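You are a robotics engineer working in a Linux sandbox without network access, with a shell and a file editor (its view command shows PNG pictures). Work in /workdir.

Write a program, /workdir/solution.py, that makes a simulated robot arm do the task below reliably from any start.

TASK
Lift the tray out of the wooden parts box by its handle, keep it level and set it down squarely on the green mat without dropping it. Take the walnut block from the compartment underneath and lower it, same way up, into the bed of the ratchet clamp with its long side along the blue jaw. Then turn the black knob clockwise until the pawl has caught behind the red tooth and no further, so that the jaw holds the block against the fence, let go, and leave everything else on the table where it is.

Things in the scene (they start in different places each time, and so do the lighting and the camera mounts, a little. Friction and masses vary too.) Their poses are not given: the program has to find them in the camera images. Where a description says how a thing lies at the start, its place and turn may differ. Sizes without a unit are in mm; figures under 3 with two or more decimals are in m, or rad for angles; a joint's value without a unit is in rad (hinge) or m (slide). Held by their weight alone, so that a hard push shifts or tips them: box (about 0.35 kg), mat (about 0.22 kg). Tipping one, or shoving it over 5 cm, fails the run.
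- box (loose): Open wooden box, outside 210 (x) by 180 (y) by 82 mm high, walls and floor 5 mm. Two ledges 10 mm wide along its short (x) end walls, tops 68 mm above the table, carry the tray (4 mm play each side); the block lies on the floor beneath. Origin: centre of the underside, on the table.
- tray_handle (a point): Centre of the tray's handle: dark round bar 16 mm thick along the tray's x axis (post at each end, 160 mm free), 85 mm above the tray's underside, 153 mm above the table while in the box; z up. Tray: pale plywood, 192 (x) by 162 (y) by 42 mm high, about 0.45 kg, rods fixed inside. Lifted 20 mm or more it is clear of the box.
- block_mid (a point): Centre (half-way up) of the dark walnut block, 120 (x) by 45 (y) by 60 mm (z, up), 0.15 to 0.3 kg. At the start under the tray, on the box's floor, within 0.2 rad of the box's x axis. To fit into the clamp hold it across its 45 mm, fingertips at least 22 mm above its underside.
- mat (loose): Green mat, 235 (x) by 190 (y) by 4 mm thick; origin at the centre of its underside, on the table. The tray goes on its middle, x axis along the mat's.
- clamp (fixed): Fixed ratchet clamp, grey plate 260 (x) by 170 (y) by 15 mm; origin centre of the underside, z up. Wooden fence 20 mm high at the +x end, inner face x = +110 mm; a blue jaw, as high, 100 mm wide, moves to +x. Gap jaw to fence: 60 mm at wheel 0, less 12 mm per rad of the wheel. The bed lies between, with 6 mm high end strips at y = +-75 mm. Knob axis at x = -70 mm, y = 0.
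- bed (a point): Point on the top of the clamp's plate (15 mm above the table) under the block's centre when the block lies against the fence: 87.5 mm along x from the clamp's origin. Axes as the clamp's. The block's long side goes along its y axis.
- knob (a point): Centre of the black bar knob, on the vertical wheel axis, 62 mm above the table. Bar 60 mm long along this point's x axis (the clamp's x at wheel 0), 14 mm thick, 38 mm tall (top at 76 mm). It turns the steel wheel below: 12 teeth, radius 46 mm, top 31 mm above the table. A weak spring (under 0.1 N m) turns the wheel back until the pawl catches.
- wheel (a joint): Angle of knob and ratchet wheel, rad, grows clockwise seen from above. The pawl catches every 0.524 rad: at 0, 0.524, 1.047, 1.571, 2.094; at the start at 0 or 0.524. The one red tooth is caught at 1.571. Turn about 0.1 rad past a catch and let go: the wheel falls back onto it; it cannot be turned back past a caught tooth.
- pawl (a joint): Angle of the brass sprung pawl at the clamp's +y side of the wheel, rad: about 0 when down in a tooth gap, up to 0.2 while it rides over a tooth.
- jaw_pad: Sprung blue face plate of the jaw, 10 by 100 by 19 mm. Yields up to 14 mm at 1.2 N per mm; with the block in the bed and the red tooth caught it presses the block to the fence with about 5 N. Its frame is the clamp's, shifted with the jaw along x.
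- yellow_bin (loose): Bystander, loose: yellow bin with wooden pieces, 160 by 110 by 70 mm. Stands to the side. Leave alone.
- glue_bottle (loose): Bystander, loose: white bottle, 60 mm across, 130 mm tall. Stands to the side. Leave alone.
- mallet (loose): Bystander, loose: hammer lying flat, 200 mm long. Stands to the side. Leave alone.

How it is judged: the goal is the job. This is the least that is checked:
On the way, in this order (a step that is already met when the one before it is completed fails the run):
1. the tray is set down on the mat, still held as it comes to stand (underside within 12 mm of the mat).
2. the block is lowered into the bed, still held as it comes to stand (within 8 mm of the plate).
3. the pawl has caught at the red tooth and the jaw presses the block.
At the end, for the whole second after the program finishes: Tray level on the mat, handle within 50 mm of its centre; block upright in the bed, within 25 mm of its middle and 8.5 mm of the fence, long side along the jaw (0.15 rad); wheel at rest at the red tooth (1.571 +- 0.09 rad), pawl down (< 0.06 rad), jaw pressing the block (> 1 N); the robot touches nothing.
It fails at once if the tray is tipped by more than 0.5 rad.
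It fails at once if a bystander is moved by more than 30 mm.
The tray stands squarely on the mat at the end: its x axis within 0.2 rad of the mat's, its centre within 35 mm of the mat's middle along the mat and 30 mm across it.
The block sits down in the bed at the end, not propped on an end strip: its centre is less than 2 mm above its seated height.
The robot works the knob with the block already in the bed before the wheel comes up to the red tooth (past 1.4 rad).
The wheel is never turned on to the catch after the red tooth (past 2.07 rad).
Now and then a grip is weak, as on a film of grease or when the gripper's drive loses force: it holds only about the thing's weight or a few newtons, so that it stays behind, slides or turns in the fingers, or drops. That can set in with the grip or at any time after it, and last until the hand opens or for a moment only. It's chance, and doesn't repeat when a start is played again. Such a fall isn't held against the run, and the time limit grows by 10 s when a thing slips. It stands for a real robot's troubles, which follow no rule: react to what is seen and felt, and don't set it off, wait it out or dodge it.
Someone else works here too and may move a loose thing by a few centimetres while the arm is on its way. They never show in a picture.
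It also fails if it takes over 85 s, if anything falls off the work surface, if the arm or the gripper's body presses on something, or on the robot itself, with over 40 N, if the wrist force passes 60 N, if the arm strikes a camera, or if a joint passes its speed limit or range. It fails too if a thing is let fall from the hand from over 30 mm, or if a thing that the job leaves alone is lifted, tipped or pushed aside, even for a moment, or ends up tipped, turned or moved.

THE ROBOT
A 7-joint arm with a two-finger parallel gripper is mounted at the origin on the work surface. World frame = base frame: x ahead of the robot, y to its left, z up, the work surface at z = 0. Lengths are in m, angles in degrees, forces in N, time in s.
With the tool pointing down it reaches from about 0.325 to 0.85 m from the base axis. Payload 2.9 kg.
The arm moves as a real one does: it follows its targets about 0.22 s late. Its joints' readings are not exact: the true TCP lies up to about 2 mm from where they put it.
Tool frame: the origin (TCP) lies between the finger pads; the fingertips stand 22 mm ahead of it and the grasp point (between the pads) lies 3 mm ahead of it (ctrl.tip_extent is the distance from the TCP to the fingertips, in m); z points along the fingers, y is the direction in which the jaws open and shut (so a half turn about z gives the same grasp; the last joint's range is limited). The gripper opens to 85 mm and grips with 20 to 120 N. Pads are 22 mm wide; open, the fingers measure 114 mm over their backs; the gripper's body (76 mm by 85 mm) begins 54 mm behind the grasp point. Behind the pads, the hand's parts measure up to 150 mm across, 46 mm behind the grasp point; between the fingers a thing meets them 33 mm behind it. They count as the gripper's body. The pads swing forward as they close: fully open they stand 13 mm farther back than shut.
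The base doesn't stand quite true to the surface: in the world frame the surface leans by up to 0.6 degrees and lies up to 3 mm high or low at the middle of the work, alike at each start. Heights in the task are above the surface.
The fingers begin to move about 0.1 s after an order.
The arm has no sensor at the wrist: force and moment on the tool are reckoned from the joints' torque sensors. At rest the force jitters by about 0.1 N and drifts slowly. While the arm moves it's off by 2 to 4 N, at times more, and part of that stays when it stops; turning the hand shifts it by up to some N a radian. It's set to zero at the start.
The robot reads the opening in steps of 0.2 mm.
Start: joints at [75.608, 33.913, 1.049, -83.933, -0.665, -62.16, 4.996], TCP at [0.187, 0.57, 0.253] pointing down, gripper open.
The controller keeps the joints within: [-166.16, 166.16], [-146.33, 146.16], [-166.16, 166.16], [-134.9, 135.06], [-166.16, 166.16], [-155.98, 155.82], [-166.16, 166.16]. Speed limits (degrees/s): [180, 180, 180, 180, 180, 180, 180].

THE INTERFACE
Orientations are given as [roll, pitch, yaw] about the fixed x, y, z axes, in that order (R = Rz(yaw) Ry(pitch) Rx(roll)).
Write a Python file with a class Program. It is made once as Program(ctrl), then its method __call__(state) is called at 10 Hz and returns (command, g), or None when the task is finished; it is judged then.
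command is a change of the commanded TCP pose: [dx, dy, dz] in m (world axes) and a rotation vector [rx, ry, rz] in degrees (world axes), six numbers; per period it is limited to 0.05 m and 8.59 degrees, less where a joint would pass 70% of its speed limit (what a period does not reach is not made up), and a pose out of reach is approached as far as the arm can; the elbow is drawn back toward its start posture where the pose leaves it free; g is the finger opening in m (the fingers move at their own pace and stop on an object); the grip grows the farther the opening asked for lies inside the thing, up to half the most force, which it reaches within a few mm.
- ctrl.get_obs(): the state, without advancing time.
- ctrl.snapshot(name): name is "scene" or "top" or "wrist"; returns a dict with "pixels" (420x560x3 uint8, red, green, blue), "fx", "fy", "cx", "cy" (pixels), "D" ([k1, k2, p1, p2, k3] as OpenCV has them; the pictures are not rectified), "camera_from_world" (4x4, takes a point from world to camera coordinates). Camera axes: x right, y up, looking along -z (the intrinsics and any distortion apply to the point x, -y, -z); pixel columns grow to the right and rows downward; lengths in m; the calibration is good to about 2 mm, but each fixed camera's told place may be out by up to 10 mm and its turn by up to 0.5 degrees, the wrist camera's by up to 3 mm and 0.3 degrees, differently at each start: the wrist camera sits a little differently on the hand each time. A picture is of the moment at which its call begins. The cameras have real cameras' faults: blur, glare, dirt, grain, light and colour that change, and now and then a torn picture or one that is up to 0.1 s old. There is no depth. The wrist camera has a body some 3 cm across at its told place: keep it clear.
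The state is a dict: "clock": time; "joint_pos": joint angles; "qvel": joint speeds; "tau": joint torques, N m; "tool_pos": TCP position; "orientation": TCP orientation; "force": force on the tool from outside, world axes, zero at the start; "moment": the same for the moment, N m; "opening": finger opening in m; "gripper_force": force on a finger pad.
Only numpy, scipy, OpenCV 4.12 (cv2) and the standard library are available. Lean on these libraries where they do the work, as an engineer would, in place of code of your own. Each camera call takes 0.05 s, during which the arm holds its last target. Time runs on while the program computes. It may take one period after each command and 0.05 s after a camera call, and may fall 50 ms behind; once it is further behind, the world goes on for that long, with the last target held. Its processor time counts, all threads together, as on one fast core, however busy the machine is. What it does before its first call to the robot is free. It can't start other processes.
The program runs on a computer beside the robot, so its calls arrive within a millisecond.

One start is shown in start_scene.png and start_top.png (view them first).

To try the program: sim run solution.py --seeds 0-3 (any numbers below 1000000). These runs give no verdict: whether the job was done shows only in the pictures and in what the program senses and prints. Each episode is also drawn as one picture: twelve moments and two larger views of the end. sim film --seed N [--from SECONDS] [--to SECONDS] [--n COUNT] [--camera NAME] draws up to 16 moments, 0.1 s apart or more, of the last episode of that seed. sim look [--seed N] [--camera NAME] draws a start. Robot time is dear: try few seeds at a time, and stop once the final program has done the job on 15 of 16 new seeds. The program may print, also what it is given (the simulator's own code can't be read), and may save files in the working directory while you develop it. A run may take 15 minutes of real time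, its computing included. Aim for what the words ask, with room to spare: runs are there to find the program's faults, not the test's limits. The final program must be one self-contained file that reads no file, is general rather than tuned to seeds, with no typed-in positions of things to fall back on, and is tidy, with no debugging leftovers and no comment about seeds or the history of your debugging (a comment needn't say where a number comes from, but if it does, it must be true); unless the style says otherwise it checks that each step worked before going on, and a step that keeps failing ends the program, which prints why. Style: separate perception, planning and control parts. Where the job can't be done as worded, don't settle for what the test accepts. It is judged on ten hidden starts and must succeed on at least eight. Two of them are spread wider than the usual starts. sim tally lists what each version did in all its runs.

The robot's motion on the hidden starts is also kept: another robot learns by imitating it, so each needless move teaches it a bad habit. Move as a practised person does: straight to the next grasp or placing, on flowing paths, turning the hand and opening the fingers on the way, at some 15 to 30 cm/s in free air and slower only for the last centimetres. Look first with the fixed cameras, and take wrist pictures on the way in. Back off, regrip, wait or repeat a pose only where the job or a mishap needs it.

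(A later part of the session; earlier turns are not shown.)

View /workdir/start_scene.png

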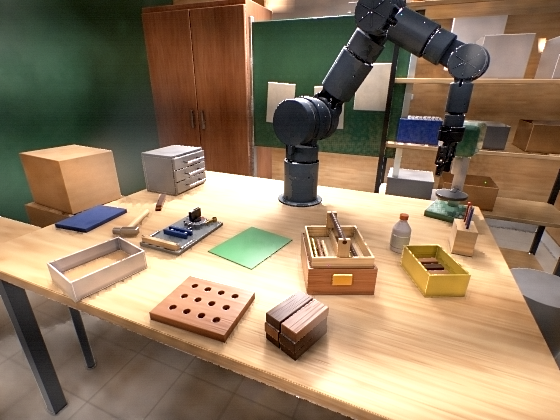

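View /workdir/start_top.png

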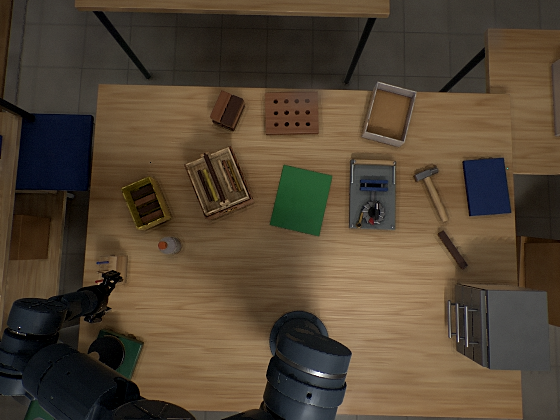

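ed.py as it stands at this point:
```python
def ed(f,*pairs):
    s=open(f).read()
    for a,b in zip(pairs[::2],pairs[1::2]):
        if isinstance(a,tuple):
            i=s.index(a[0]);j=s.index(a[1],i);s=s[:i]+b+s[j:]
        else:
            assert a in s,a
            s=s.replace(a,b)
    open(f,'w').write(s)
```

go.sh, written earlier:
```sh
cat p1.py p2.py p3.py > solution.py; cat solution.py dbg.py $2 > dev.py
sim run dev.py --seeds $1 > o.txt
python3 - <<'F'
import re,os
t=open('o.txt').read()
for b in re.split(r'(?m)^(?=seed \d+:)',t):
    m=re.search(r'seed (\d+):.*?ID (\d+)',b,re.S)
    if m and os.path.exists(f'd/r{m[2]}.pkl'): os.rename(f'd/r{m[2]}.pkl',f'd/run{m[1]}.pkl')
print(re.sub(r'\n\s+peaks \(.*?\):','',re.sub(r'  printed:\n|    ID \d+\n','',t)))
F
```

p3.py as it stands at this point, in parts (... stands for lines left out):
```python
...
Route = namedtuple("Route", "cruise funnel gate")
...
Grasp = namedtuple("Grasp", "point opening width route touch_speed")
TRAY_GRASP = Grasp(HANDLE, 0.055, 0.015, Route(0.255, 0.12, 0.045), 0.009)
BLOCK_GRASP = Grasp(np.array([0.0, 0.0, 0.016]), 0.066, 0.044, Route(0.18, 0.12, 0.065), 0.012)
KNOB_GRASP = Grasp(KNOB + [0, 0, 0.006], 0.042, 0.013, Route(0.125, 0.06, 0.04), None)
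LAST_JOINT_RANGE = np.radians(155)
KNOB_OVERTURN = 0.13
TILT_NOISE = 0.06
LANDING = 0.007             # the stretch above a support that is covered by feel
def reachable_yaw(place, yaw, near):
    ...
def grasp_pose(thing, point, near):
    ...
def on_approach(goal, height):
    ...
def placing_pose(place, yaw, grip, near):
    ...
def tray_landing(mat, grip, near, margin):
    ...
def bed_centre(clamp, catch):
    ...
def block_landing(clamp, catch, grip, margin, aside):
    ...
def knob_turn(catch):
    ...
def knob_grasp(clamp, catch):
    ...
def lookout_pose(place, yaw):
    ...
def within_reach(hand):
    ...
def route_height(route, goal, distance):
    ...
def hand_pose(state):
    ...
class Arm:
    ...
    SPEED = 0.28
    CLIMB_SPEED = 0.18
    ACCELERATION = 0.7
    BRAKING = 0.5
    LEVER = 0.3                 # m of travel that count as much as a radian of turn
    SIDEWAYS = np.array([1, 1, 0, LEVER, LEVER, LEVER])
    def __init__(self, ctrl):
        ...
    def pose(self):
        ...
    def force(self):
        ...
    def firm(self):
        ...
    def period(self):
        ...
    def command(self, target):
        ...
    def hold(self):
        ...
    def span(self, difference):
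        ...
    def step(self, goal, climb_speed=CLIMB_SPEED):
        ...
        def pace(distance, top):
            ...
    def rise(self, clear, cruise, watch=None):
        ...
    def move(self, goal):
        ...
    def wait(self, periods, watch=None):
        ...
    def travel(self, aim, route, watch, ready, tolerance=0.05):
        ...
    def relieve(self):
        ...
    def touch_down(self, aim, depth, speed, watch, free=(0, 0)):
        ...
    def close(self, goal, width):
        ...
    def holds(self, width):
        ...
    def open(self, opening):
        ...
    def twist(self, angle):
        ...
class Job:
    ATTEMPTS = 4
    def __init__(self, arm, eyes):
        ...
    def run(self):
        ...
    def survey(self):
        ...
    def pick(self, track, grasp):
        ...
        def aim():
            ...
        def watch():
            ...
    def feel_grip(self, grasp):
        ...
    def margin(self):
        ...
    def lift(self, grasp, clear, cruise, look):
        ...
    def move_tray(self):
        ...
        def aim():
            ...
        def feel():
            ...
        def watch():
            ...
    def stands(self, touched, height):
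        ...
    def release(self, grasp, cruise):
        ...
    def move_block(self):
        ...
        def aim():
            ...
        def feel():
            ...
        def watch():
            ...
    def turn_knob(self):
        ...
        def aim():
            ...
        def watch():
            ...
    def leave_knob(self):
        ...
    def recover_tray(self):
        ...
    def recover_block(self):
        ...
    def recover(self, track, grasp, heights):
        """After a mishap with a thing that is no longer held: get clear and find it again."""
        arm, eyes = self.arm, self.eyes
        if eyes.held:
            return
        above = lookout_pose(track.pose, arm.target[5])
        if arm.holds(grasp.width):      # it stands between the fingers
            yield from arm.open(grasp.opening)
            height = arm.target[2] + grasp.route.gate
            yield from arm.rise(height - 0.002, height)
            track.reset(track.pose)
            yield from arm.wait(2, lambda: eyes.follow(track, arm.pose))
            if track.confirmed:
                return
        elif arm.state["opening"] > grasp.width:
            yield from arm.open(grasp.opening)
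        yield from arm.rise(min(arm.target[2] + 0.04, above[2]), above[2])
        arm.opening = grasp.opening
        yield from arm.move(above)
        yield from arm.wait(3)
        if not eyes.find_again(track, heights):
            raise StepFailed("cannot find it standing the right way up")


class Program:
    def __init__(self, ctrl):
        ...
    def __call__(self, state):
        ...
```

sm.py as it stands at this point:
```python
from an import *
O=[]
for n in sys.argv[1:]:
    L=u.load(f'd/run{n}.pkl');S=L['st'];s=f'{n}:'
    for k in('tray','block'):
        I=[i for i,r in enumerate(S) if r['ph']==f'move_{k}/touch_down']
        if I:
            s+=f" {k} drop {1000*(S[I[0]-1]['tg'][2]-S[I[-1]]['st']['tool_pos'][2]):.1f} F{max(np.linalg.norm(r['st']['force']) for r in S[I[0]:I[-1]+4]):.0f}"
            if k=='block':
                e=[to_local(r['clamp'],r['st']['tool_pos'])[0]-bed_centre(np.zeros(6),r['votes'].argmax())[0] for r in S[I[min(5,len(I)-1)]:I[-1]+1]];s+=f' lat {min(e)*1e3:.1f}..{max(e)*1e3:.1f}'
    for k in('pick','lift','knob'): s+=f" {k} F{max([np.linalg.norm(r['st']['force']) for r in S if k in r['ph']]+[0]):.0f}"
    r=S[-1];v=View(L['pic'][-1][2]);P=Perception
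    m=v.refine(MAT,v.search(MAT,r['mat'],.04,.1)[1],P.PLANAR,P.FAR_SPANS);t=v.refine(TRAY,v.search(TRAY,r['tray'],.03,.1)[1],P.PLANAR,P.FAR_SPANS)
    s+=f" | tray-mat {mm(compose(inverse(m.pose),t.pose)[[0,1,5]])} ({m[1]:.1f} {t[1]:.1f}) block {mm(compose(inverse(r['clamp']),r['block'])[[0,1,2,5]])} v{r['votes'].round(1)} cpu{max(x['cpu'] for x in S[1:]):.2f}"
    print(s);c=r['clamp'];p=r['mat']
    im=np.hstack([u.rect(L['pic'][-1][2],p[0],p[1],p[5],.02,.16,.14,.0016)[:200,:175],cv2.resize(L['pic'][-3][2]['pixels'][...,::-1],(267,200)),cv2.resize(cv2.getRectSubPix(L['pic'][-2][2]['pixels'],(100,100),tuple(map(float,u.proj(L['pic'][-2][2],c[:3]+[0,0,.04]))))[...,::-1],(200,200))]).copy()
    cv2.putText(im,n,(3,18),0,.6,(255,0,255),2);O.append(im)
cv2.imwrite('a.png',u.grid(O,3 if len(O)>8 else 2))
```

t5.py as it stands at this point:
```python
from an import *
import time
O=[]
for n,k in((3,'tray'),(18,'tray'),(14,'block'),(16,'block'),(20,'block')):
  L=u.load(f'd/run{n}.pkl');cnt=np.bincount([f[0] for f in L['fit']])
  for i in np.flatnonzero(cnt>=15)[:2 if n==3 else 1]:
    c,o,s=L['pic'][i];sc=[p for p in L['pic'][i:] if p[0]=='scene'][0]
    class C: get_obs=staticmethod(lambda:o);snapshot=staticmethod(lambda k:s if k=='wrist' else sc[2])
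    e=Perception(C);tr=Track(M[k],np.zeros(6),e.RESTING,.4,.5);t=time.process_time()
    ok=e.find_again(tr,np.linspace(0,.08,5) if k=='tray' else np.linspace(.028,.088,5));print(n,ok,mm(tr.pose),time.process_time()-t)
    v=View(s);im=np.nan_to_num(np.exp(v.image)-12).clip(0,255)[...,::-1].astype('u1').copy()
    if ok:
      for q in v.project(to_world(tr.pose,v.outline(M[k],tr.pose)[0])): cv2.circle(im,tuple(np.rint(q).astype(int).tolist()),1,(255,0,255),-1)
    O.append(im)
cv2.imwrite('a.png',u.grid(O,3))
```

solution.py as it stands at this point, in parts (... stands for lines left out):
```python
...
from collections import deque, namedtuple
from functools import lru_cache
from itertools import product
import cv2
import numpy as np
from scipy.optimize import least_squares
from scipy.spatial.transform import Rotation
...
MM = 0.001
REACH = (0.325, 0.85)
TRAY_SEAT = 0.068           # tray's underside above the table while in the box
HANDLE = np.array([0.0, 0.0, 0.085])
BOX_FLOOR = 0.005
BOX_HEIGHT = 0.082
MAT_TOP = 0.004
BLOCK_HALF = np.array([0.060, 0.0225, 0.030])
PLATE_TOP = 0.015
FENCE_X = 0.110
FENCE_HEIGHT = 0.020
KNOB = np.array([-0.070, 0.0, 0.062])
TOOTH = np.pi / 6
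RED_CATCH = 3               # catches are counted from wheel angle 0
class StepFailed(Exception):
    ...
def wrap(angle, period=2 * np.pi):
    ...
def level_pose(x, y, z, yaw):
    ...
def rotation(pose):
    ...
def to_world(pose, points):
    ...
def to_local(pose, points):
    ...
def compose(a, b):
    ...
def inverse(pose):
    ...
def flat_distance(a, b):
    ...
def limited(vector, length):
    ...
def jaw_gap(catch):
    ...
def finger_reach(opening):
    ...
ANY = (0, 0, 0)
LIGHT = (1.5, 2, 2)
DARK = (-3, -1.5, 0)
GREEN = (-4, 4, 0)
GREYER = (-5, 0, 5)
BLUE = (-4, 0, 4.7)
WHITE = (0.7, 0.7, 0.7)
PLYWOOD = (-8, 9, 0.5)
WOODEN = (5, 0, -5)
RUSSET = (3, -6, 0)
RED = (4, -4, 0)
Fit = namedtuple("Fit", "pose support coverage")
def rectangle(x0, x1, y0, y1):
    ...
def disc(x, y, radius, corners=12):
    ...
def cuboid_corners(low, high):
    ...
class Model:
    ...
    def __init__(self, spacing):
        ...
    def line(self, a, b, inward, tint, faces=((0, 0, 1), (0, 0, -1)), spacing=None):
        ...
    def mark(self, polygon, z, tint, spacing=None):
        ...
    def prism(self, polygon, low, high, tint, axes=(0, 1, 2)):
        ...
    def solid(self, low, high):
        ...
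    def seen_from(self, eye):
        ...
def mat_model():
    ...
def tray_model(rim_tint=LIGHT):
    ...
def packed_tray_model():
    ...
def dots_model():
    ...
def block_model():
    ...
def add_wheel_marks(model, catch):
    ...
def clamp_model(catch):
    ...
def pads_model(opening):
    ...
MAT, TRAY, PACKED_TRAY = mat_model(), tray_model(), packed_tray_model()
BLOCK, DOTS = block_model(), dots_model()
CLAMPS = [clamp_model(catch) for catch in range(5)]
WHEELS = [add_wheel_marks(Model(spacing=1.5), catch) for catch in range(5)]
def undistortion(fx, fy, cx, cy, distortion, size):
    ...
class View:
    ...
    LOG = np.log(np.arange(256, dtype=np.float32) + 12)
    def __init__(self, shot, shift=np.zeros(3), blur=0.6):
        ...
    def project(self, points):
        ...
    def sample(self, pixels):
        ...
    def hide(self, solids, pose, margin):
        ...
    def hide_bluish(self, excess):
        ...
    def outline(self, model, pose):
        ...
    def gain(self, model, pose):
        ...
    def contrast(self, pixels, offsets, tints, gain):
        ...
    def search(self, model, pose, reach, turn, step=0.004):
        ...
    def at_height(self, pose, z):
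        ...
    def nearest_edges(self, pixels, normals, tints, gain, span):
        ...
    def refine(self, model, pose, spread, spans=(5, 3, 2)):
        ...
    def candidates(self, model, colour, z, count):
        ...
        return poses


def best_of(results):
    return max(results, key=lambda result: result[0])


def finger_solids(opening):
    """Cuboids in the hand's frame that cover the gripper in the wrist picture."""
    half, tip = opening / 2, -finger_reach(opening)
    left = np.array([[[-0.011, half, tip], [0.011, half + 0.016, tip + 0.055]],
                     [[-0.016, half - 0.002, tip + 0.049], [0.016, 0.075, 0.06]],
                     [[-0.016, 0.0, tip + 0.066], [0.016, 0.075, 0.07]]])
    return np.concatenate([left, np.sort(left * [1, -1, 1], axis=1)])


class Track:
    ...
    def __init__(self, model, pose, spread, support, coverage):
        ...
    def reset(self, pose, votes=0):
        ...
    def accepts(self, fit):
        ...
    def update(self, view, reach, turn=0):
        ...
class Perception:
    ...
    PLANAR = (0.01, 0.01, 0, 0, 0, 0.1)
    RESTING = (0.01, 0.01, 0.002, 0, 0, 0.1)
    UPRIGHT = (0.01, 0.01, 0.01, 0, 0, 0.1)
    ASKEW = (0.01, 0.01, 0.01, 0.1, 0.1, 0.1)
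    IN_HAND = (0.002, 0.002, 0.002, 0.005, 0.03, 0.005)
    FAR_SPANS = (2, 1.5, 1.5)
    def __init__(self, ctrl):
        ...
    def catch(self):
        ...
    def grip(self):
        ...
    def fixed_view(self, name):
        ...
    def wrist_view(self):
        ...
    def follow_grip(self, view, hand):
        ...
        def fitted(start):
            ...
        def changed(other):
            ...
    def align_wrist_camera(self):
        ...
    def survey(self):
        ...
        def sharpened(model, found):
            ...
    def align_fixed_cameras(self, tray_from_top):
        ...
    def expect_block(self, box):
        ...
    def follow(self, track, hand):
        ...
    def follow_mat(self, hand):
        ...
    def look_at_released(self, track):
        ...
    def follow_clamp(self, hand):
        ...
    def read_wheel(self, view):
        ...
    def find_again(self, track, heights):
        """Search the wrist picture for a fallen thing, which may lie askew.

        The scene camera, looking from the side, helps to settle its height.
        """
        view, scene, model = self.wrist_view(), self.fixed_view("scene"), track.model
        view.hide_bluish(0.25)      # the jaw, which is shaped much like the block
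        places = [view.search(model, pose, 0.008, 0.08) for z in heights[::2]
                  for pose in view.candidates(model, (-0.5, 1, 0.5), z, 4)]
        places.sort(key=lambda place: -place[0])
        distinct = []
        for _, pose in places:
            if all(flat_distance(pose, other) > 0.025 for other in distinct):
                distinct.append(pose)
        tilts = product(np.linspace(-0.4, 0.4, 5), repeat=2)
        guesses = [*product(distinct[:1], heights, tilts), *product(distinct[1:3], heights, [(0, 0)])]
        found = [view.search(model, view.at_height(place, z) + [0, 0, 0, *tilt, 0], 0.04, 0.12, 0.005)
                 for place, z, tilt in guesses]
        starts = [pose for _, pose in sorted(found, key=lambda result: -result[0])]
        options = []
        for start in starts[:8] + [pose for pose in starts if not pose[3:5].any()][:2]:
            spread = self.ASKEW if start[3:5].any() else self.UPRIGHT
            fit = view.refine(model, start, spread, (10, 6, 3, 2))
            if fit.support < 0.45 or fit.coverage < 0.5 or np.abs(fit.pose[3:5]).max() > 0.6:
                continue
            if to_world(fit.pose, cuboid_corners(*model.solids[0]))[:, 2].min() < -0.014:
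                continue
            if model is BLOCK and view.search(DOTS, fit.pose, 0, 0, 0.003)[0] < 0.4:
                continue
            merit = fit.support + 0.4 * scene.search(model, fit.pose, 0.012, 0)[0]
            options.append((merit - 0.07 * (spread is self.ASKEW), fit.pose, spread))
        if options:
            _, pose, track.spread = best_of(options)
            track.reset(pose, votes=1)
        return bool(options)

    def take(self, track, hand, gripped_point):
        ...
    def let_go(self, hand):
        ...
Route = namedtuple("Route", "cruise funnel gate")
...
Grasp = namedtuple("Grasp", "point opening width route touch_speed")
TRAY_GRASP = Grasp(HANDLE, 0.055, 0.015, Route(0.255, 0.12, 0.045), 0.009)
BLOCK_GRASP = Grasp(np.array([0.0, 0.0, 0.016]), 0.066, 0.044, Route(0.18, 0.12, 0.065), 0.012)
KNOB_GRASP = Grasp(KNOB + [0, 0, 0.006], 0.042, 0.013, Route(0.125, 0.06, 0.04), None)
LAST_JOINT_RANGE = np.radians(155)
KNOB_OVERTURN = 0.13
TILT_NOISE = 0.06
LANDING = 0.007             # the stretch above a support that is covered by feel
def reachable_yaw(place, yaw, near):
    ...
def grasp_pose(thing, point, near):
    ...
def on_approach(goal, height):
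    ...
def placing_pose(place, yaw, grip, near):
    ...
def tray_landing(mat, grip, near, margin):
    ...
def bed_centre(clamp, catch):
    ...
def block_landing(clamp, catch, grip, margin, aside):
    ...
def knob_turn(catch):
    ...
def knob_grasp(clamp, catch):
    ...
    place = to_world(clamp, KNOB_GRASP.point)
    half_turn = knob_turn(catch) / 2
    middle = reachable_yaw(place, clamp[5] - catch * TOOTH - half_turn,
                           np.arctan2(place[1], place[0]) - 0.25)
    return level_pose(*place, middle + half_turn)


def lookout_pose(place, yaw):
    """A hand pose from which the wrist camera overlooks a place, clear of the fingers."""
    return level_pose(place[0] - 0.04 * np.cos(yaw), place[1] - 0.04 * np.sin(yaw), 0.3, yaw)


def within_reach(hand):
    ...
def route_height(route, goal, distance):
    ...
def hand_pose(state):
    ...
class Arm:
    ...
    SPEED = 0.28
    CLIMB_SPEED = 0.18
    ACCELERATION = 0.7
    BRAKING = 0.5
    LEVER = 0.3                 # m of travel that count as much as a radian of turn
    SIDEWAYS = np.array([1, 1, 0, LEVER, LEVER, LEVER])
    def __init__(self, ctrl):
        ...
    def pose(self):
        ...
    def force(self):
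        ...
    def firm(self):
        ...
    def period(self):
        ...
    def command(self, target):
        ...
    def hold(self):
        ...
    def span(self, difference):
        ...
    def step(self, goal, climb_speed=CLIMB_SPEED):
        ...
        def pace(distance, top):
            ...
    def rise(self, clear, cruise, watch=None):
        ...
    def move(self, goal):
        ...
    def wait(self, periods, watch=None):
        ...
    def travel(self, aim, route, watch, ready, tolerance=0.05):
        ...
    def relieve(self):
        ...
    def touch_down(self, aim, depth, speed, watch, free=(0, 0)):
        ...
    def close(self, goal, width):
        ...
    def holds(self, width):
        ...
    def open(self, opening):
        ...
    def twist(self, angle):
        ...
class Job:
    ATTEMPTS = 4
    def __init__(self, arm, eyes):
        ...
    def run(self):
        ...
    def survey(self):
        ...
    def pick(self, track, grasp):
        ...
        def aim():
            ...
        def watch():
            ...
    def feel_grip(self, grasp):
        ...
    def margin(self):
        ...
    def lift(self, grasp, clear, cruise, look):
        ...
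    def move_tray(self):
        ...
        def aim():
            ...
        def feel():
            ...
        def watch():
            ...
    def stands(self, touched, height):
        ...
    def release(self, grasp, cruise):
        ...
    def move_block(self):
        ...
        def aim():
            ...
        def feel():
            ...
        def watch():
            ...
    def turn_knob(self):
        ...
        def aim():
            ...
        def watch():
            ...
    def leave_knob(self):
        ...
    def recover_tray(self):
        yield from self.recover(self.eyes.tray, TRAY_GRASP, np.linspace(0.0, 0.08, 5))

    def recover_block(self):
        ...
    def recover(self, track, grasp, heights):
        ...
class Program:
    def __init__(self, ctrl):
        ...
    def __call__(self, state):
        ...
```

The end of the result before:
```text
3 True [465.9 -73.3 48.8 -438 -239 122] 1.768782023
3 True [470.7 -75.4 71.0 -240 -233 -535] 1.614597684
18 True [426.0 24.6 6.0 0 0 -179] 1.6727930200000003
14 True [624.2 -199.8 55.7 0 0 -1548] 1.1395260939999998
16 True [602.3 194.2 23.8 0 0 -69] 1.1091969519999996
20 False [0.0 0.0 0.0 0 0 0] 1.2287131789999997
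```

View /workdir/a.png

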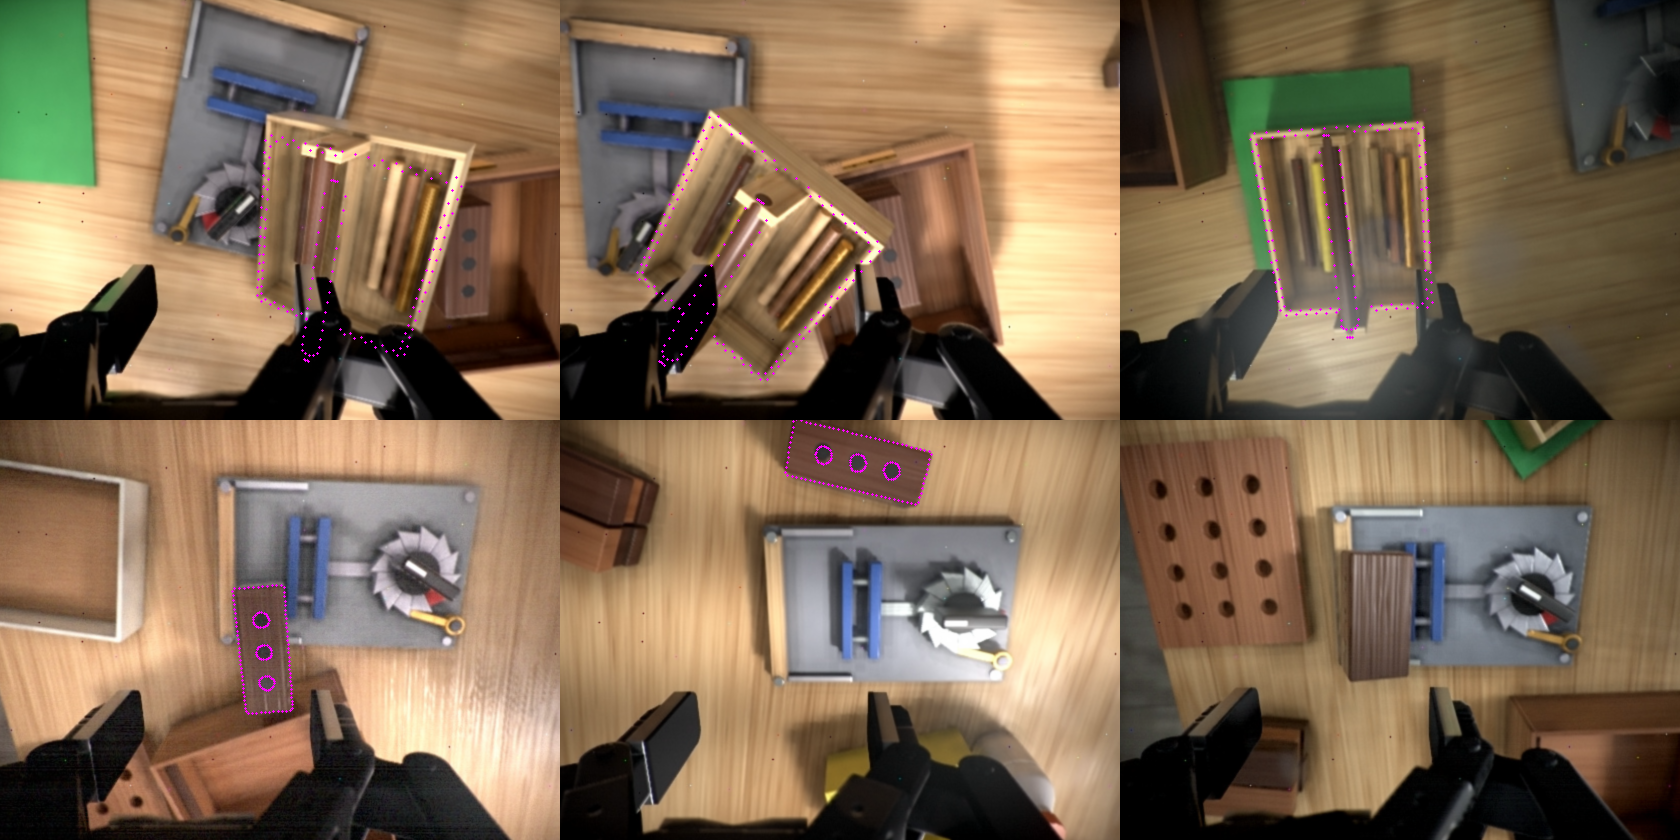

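```bash
cd /workdir; python3 - <<'E'
from ed import ed
ed('p3.py',('        yield from arm.move(above)','class Program'),'''        for _ in range(2):
            yield from arm.move(above)
            yield from arm.wait(3)
            if not eyes.find_again(track, heights):
                raise StepFailed("cannot find it standing the right way up")
            above = lookout_pose(track.pose, arm.target[5])
            if track.spread is eyes.UPRIGHT or flat_distance(above, arm.target) < 0.025:
                return          # otherwise look again: a tilt is hard to judge from aside


''')
ed('inj.py',"k=s.n%2","k=0 if s.n%5<3 else 1")
ed('sm.py',"    L=u.load(f'd/run{n}.pkl');S","    if not u.glob.glob(f'd/run{n}.pkl'):continue\n    L=u.load(f'd/run{n}.pkl');S","    for k in('tray','block'):","    if S[-1]['block'] is None:continue\n    for k in('tray','block'):")
E
rm d/run3.pkl; bash go.sh 3,15,19,21,22,23 inj.py | grep -v -E "drawn"; python3 sm.py 3 15 19 21 22 23
```

View /workdir/a.png

```text
seed 3: ran (49.74 s, 7.64 s of it while the program computed) {'wrist_N': 59.03, 'joint_speed': 0.45}
    inject move_tray/travel 5.93
    inject move_tray/travel 6.08
    6.5 s, moving the tray: it slipped out of the fingers
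    15.0 s, moving the tray: no firm grip on it
    Done: tray on the mat, block in the clamp, pawl behind the red tooth.
seed 15: ran (33.54 s, 2.39 s of it while the program computed) {'wrist_N': 19.76, 'joint_speed': 0.3}
    inject move_tray/travel 5.28
    inject move_tray/travel 5.42
    inject move_tray/travel 5.58
    6.0 s, moving the tray: it slipped out of the fingers
    Done: tray on the mat, block in the clamp, pawl behind the red tooth.
seed 19: ran (27.76 s, 6.01 s of it while the program computed) {'wrist_N': 9.32, 'joint_speed': 0.33}
    inject move_tray/travel 5.69
    inject move_tray/travel 5.84
    inject move_tray/travel 5.99
    6.4 s, moving the tray: it slipped out of the fingers
    12.4 s, moving the tray: no firm grip on it
    18.5 s, moving the tray: no firm grip on it
    26.2 s, moving the tray: no firm grip on it
    Stopping: moving the tray failed 4 times.
seed 21: ran (20.31 s, 6.01 s of it while the program computed) {'wrist_N': 5.76, 'joint_speed': 0.24}
    inject move_tray/travel 6.08
    inject move_tray/travel 6.22
    inject move_tray/travel 6.38
    6.8 s, moving the tray: it slipped out of the fingers
    8.9 s, moving the tray: cannot find it standing the right way up
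    15.6 s, moving the tray: no firm grip on it
    17.0 s, moving the tray: cannot find it standing the right way up
    Stopping: moving the tray failed 4 times.
seed 22: ran (37.14 s, 2.39 s of it while the program computed) {'wrist_N': 19.0, 'joint_speed': 0.4}
    inject move_tray/travel 6.41
    inject move_tray/travel 6.56
    inject move_tray/travel 6.71
    7.2 s, moving the tray: it slipped out of the fingers
    Done: tray on the mat, block in the clamp, pawl behind the red tooth.
seed 23: ran (21.92 s, 3.73 s of it while the program computed) {'wrist_N': 11.32, 'joint_speed': 0.21}; upsets: ['mat was moved 27 mm at 5.5 s']
    inject move_block/travel 13.97
    inject move_block/travel 14.12
    14.6 s, moving the block: it slipped out of the fingers
    16.4 s, moving the block: cannot find it standing the right way up
    17.8 s, moving the block: cannot find it standing the right way up
    19.3 s, moving the block: cannot find it standing the right way up
    Stopping: moving the block failed 4 times.
6 run

3: tray drop 27.5 F7 block drop 29.0 F14 lat -1.4..1.7 pick F43 lift F7 knob F18 | tray-mat [-4.0 -5.1 -3.7] (0.8 0.7) block [86.0 -5.2 44.5 -1571] v[0.  0.  0.  1.1 0. ] cpu1.78
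15: tray drop 5.8 F23 block drop 33.3 F21 lat -0.3..1.8 pick F5 lift F18 knob F22 | tray-mat [-0.0 2.1 -23.9] (0.6 0.5) block [84.3 -5.6 47.9 -1570] v[0.  0.  0.  1.2 0. ] cpu1.75
19: pick F5 lift F10 knob F0 | tray-mat [-22.9 302.1 -464.5] (0.7 0.4) block [-87.3 -310.9 35.0 -280] v[0.  0.3 0.  0.  0. ] cpu1.82
21: pick F5 lift F5 knob F0 | tray-mat [17.3 -478.9 299.9] (1.0 0.3) block [-112.5 -227.1 35.0 -132] v[0.  0.3 0.  0.  0. ] cpu1.97
22: tray drop 4.6 F15 block drop 28.9 F23 lat -1.0..1.4 pick F5 lift F10 knob F18 | tray-mat [-1.1 -2.5 1.5] (0.8 0.8) block [82.8 -3.2 44.6 -1561] v[0.  0.  0.  1.2 0. ] cpu1.80
23: tray drop 10.2 F11 pick F8 lift F8 knob F0 | tray-mat [0.6 1.5 -5.2] (0.9 0.9) block [-51.8 180.4 168.5 -441] v[0.6 0.  0.  0.  0. ] cpu1.12
```

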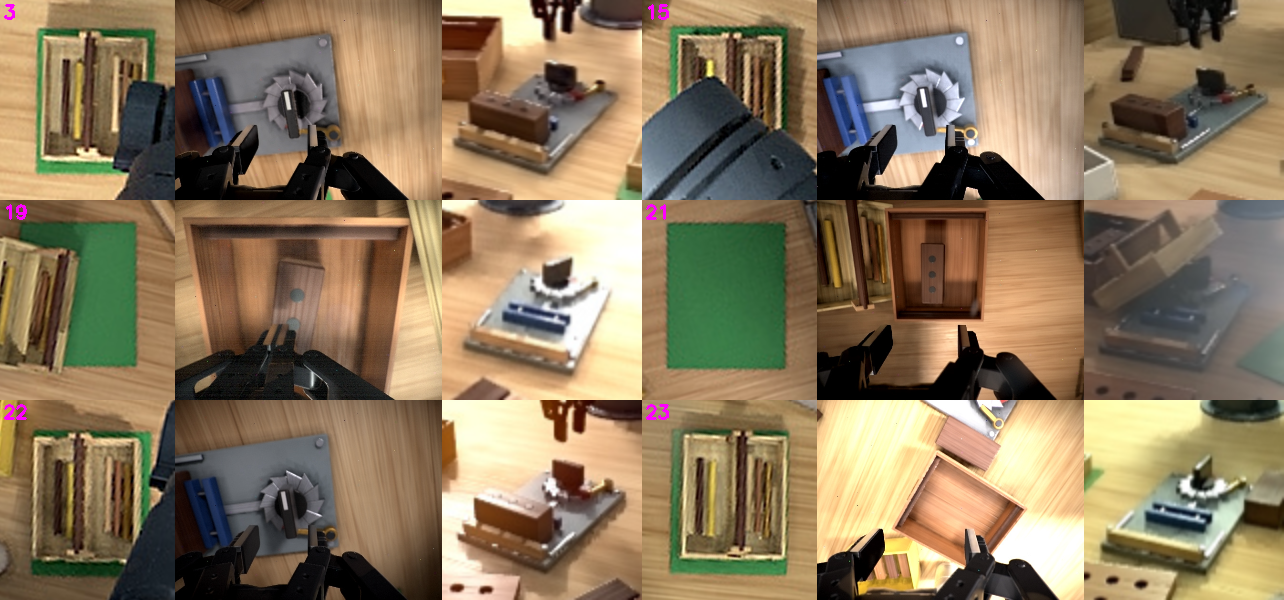

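```bash
cd /workdir; python3 - <<'E'
from ed import ed
ed('p2.py',"def finger_solids",'''def is_plywood(view, tray):
    """The box's rim looks like the tray's, but only the tray is yellower than the rest."""
    inside = np.array(list(product(np.linspace(-0.06, 0.06, 9), np.linspace(-0.06, 0.06, 25), [0.04])))
    colours = view.sample(view.project(to_world(tray, inside))[None])
    yellow, usual = (pixels[..., 1] - pixels[..., 0] for pixels in (colours, view.image[::8, ::8]))
    return np.mean(yellow > np.nanmedian(usual)) > 0.4


def finger_solids''',
"        places.sort(key=lambda place: -place[0])\n","","        for _, pose in places:\n","        for _, pose in sorted(places, key=lambda result: -result[0]):\n            if model is TRAY and not is_plywood(view, pose):\n                continue\n")
ed('p3.py',"np.linspace(0.0, 0.08, 5)","np.linspace(0.0, 0.092, 5)","def lookout_pose(place, yaw)","def lookout_pose(place, yaw, grasp)",
"    return level_pose(place[0] - 0.04 * np.cos(yaw), place[1] - 0.04 * np.sin(yaw), 0.3, yaw)","    x, y = place[:2] - 0.04 * np.array([np.cos(yaw), np.sin(yaw)])\n    return level_pose(x, y, grasp.route.cruise + 0.11, yaw)","lookout_pose(track.pose, arm.target[5])","lookout_pose(track.pose, arm.target[5], grasp)")
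ed('t5.py',"((3,'tray'),(18,'tray'),(14,'block'),(16,'block'),(20,'block'))","[(i,'tray') for i in (3,15,19,21,22)]","cnt>=15)[:2 if n==3 else 1]","cnt>=8)[:4 if n==3 else 2]",".08,5",".092,5")
E
cat p1.py p2.py p3.py > solution.py; OMP_NUM_THREADS=1 python3 t5.py;python3 an.py sf 3 12.5 15.2 | cut -c1-110
```

View /workdir/a.png

```text
3 False [0.0 0.0 0.0 0 0 0] 1.46433816
3 False [0.0 0.0 0.0 0 0 0] 1.414702811
3 False [0.0 0.0 0.0 0 0 0] 1.5195774420000001
3 False [0.0 0.0 0.0 0 0 0] 1.4188939979999997
15 True [390.7 579.7 74.3 501 -449 -290] 1.4399804219999996
19 True [569.9 238.1 11.6 0 0 -20] 1.4539138969999996
19 False [0.0 0.0 0.0 0 0 0] 1.2542373070000004
21 True [542.0 -69.4 64.8 382 -443 -12] 1.397188303
21 True [541.6 -69.3 64.7 391 -438 -26] 1.436725526
22 False [0.0 0.0 0.0 0 0 0] 1.5331759080000005
13.02 e_tray/pick/travel [448.0 -30.4 256.2 149] [433.8 -67.3 300.2 195] [ 0 -2 -2] o55.0 g0 c27 -
13.17 e_tray/pick/travel [454.7 -15.2 229.2 129] [439.4 -58.3 291.3 184] [-1 -1 -1] o55.0 g0 c29 -
13.32 e_tray/pick/travel [456.8 -11.8 202.2 120] [448.1 -41.8 274.2 159] [ 0 -3 -1] o55.0 g0 c32 -
13.47 e_tray/pick/travel [457.1 -13.4 187.2 120] [455.4 -22.9 248.2 141] [ 1 -1 -1] o55.0 g0 c33 -
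13.62 e_tray/pick/travel [457.1 -17.1 172.2 120] [459.3 -12.0 220.5 132] [ 0 -1 -1] o55.0 g0 c28 -
13.77 e_tray/pick/travel [457.6 -21.5 157.2 120] [460.4 -9.3 199.8 128] [-1 -2  0] o55.0 g0 c28 -
13.92 e_tray/pick/travel [451.5 -21.3 142.2 122] [462.0 -12.4 186.1 129] [ 1 -2 -1] o55.0 g0 c33 -
14.07 e_tray/pick/travel [461.0 -22.9 127.2 122] [462.8 -15.8 171.5 130] [ 0 -2 -2] o55.0 g0 c31 -
14.22 e_tray/pick/travel [462.2 -26.5 112.2 122] [459.4 -17.6 155.6 131] [ 0 -2  0] o55.0 g0 c32 -
14.37 e_tray/pick/travel [463.1 -29.2 102.2 122] [454.8 -21.5 136.4 126] [-2 -4 -3] o55.0 g0 c31 -
14.52 ve_tray/pick/close [463.1 -29.2 102.2 122] [461.4 -24.8 120.1 123] [-2 -2 -2] o55.0 g0 c2 -
14.62 ve_tray/pick/close [463.1 -29.2 102.2 122] [467.4 -26.3 113.2 123] [ 0 -4 -3] o55.0 g0 c1 -
14.72 ve_tray/pick/close [463.1 -29.2 104.2 122] [467.8 -27.9 107.3 122] [-1 -2 -1] o55.0 g0 c1 -
14.82 ve_tray/pick/close [463.1 -29.2 104.2 122] [465.6 -29.1 104.4 121] [ 0 -4 -2] o55.0 g0 c1 -
14.92 ve_tray/pick/close [463.1 -29.2 104.2 122] [465.9 -32.7 106.0 121] [ -2 -30  30] o42.1 g20 c1 -
15.02 _tray/recover/open [463.1 -29.2 104.2 122] [465.8 -36.8 107.6 120] [ -1 -41  41] o29.6 g43 c1 -
15.12 _tray/recover/open [463.1 -29.2 104.2 122] [465.4 -37.7 107.6 119] [  4 -46  32] o28.2 g43 c1 -
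12.87 wrist tray  [478.9 -32.3 17.6 -198 -141 120] 0.46 1.00 [0.25, 0.13, 0.17, 0.2, 0.16, 0.13]
12.87 wrist tray  [478.9 -32.3 17.6 -198 -141 120] 0.46 1.00 [0.25, 0.13, 0.17, 0.2, 0.16, 0.13]
13.02 wrist tray  [479.0 -31.8 17.8 -192 -145 120] 0.46 1.00 [0.25, 0.14, 0.19, 0.2, 0.15, 0.14]
13.02 wrist tray  [479.0 -31.8 17.8 -192 -145 120] 0.46 1.00 [0.25, 0.14, 0.19, 0.2, 0.15, 0.14]
13.17 wrist tray  [480.0 -34.2 17.4 -208 -159 119] 0.43 1.00 [0.16, 0.06, 0.1, 0.12, 0.11, 0.09]
13.17 wrist tray  [479.6 -33.5 17.7 -198 -156 120] 0.43 1.00 [0.16, 0.06, 0.1, 0.12, 0.11, 0.09]
13.32 wrist tray  [480.4 -35.8 17.9 -191 -158 120] 0.44 0.95 [0.2, 0.12, 0.16, 0.17, 0.16, 0.1]
13.32 wrist tray  [480.4 -35.2 16.9 -186 -157 122] 0.44 0.94 [0.2, 0.12, 0.16, 0.17, 0.16, 0.1]
13.47 wrist tray  [480.8 -38.1 19.2 -176 -160 120] 0.48 0.87 [0.26, 0.15, 0.17, 0.19, 0.17, 0.15]
13.47 wrist tray  [480.3 -38.3 21.5 -224 -155 120] 0.27 0.87 [0.26, 0.15, 0.17, 0.19, 0.17, 0.15]
13.62 wrist tray  [464.9 -42.6 19.5 -181 -191 125] 0.41 0.71 [0.18, 0.1, 0.14, 0.15, 0.13, 0.07]
13.62 wrist tray  [481.6 -39.1 17.8 -275 -158 112] 0.26 0.79 [0.18, 0.1, 0.14, 0.15, 0.13, 0.07]
13.77 wrist tray  [480.8 -43.7 20.6 -204 -128 120] 0.48 0.75 [0.17, 0.05, 0.09, 0.15, 0.18, 0.18]
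13.77 wrist tray  [481.0 -40.1 23.4 -209 -151 116] 0.32 0.75 [0.17, 0.05, 0.09, 0.15, 0.18, 0.18]
13.92 wrist tray  [474.8 -42.0 25.2 -183 -160 122] 0.49 0.63 [0.16, -0.0, 0.04, 0.1, 0.16, 0.16]
13.92 wrist tray  [481.4 -44.1 21.7 -212 -133 118] 0.45 0.73 [0.16, -0.0, 0.04, 0.1, 0.16, 0.16]
14.07 wrist tray  [478.1 -39.6 29.8 -172 -108 122] 0.49 0.62 [0.13, -0.0, 0.02, 0.08, 0.15, 0.18]
14.07 wrist tray  [472.9 -42.4 26.1 -193 -133 115] 0.43 0.60 [0.13, -0.0, 0.02, 0.08, 0.15, 0.18]
14.22 wrist tray  [483.6 -50.9 7.1 -168 -163 97] 0.33 0.68 [0.11, 0.05, 0.03, 0.04, 0.02, -0.03]
14.22 wrist tray  [474.5 -41.1 25.3 -178 -82 109] 0.28 0.62 [0.11, 0.05, 0.03, 0.04, 0.02, -0.03]
14.37 wrist tray  [489.4 -50.3 19.0 -182 -151 80] 0.30 0.66 [0.15, 0.05, 0.06, 0.08, 0.06, 0.01]
14.37 wrist tray  [474.7 -43.1 23.8 -200 -110 119] 0.26 0.61 [0.15, 0.05, 0.06, 0.08, 0.06, 0.01]
```

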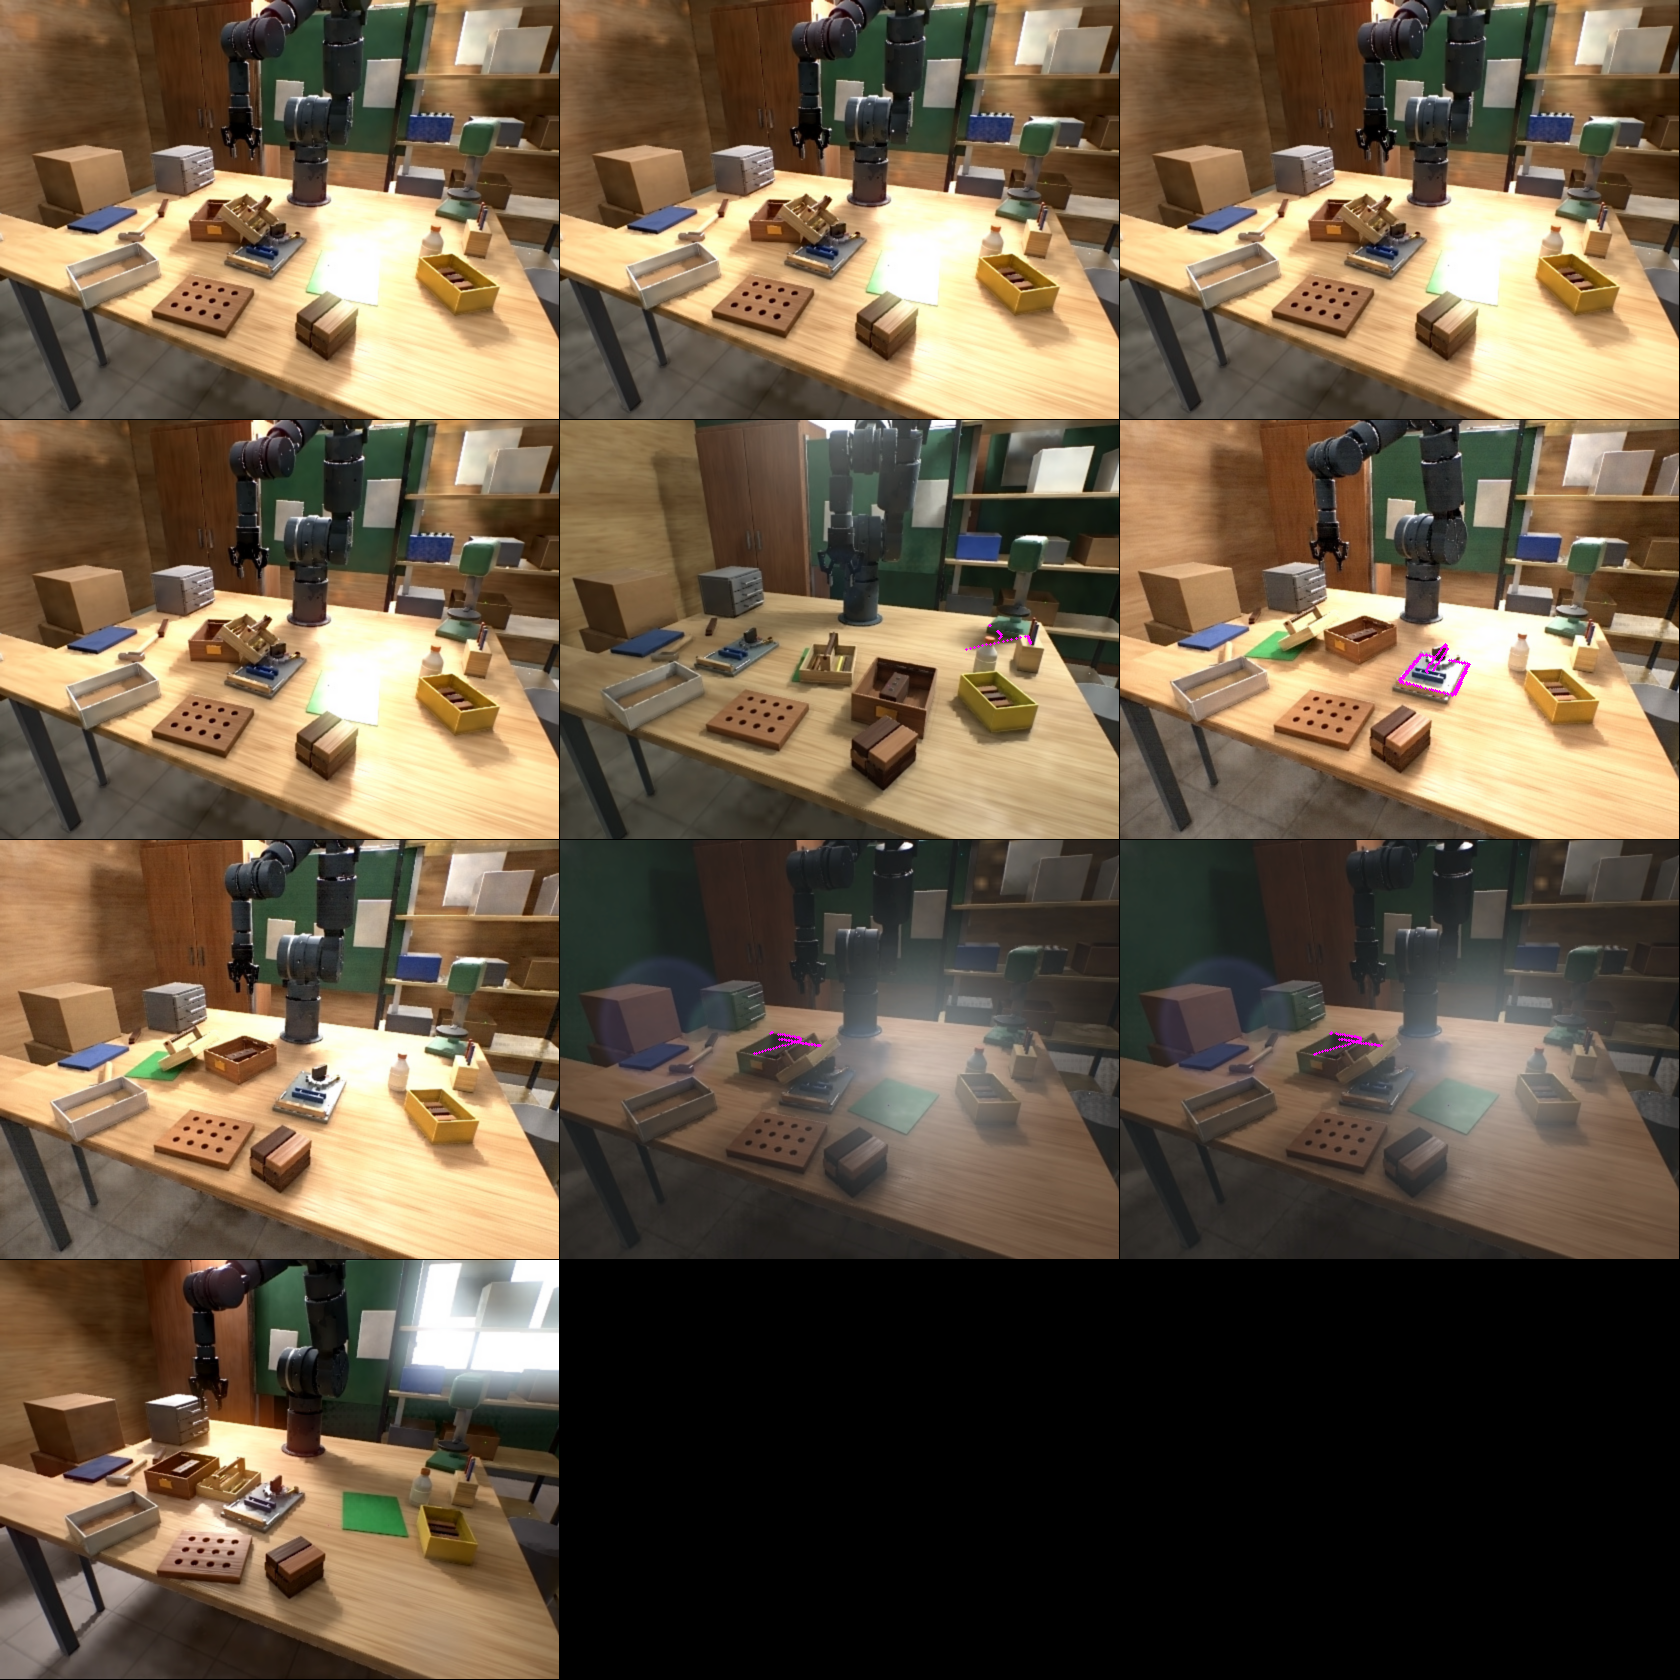

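```bash
cd /workdir; python3 - <<'E'
from ed import ed
ed('p2.py',"product(np.linspace(-0.4, 0.4, 5), repeat=2)","product(0.22 * np.arange(-3, 4), 0.2 * np.arange(-2, 3))","fit.support < 0.45 or","fit.support < 0.53 or",".max() > 0.6:",".max() > 0.8:")
ed('t5.py',"L['pic'][i];sc","L['pic'][i-1];sc","[:4 if n==3 else 2]","[:2]")
E
cat p1.py p2.py p3.py > solution.py; OMP_NUM_THREADS=1 python3 t5.py
```

View /workdir/a.png

```text
3 True [472.4 -58.2 59.9 -415 -98 122] 1.9418283199999997
3 False [0.0 0.0 0.0 0 0 0] 1.8787126780000003
15 True [501.0 63.6 4.7 0 0 261] 2.111322685
19 True [472.7 -275.1 45.9 620 -43 100] 2.038481922000001
19 True [475.2 -286.5 39.9 484 -28 104] 2.055559432000001
21 True [506.1 -3.5 47.9 667 -2 -71] 1.8992305209999998
21 True [506.0 -3.5 47.7 666 -0 -70] 1.9599560520000008
22 True [496.5 -115.4 -2.5 0 0 19] 1.971694274999999
```

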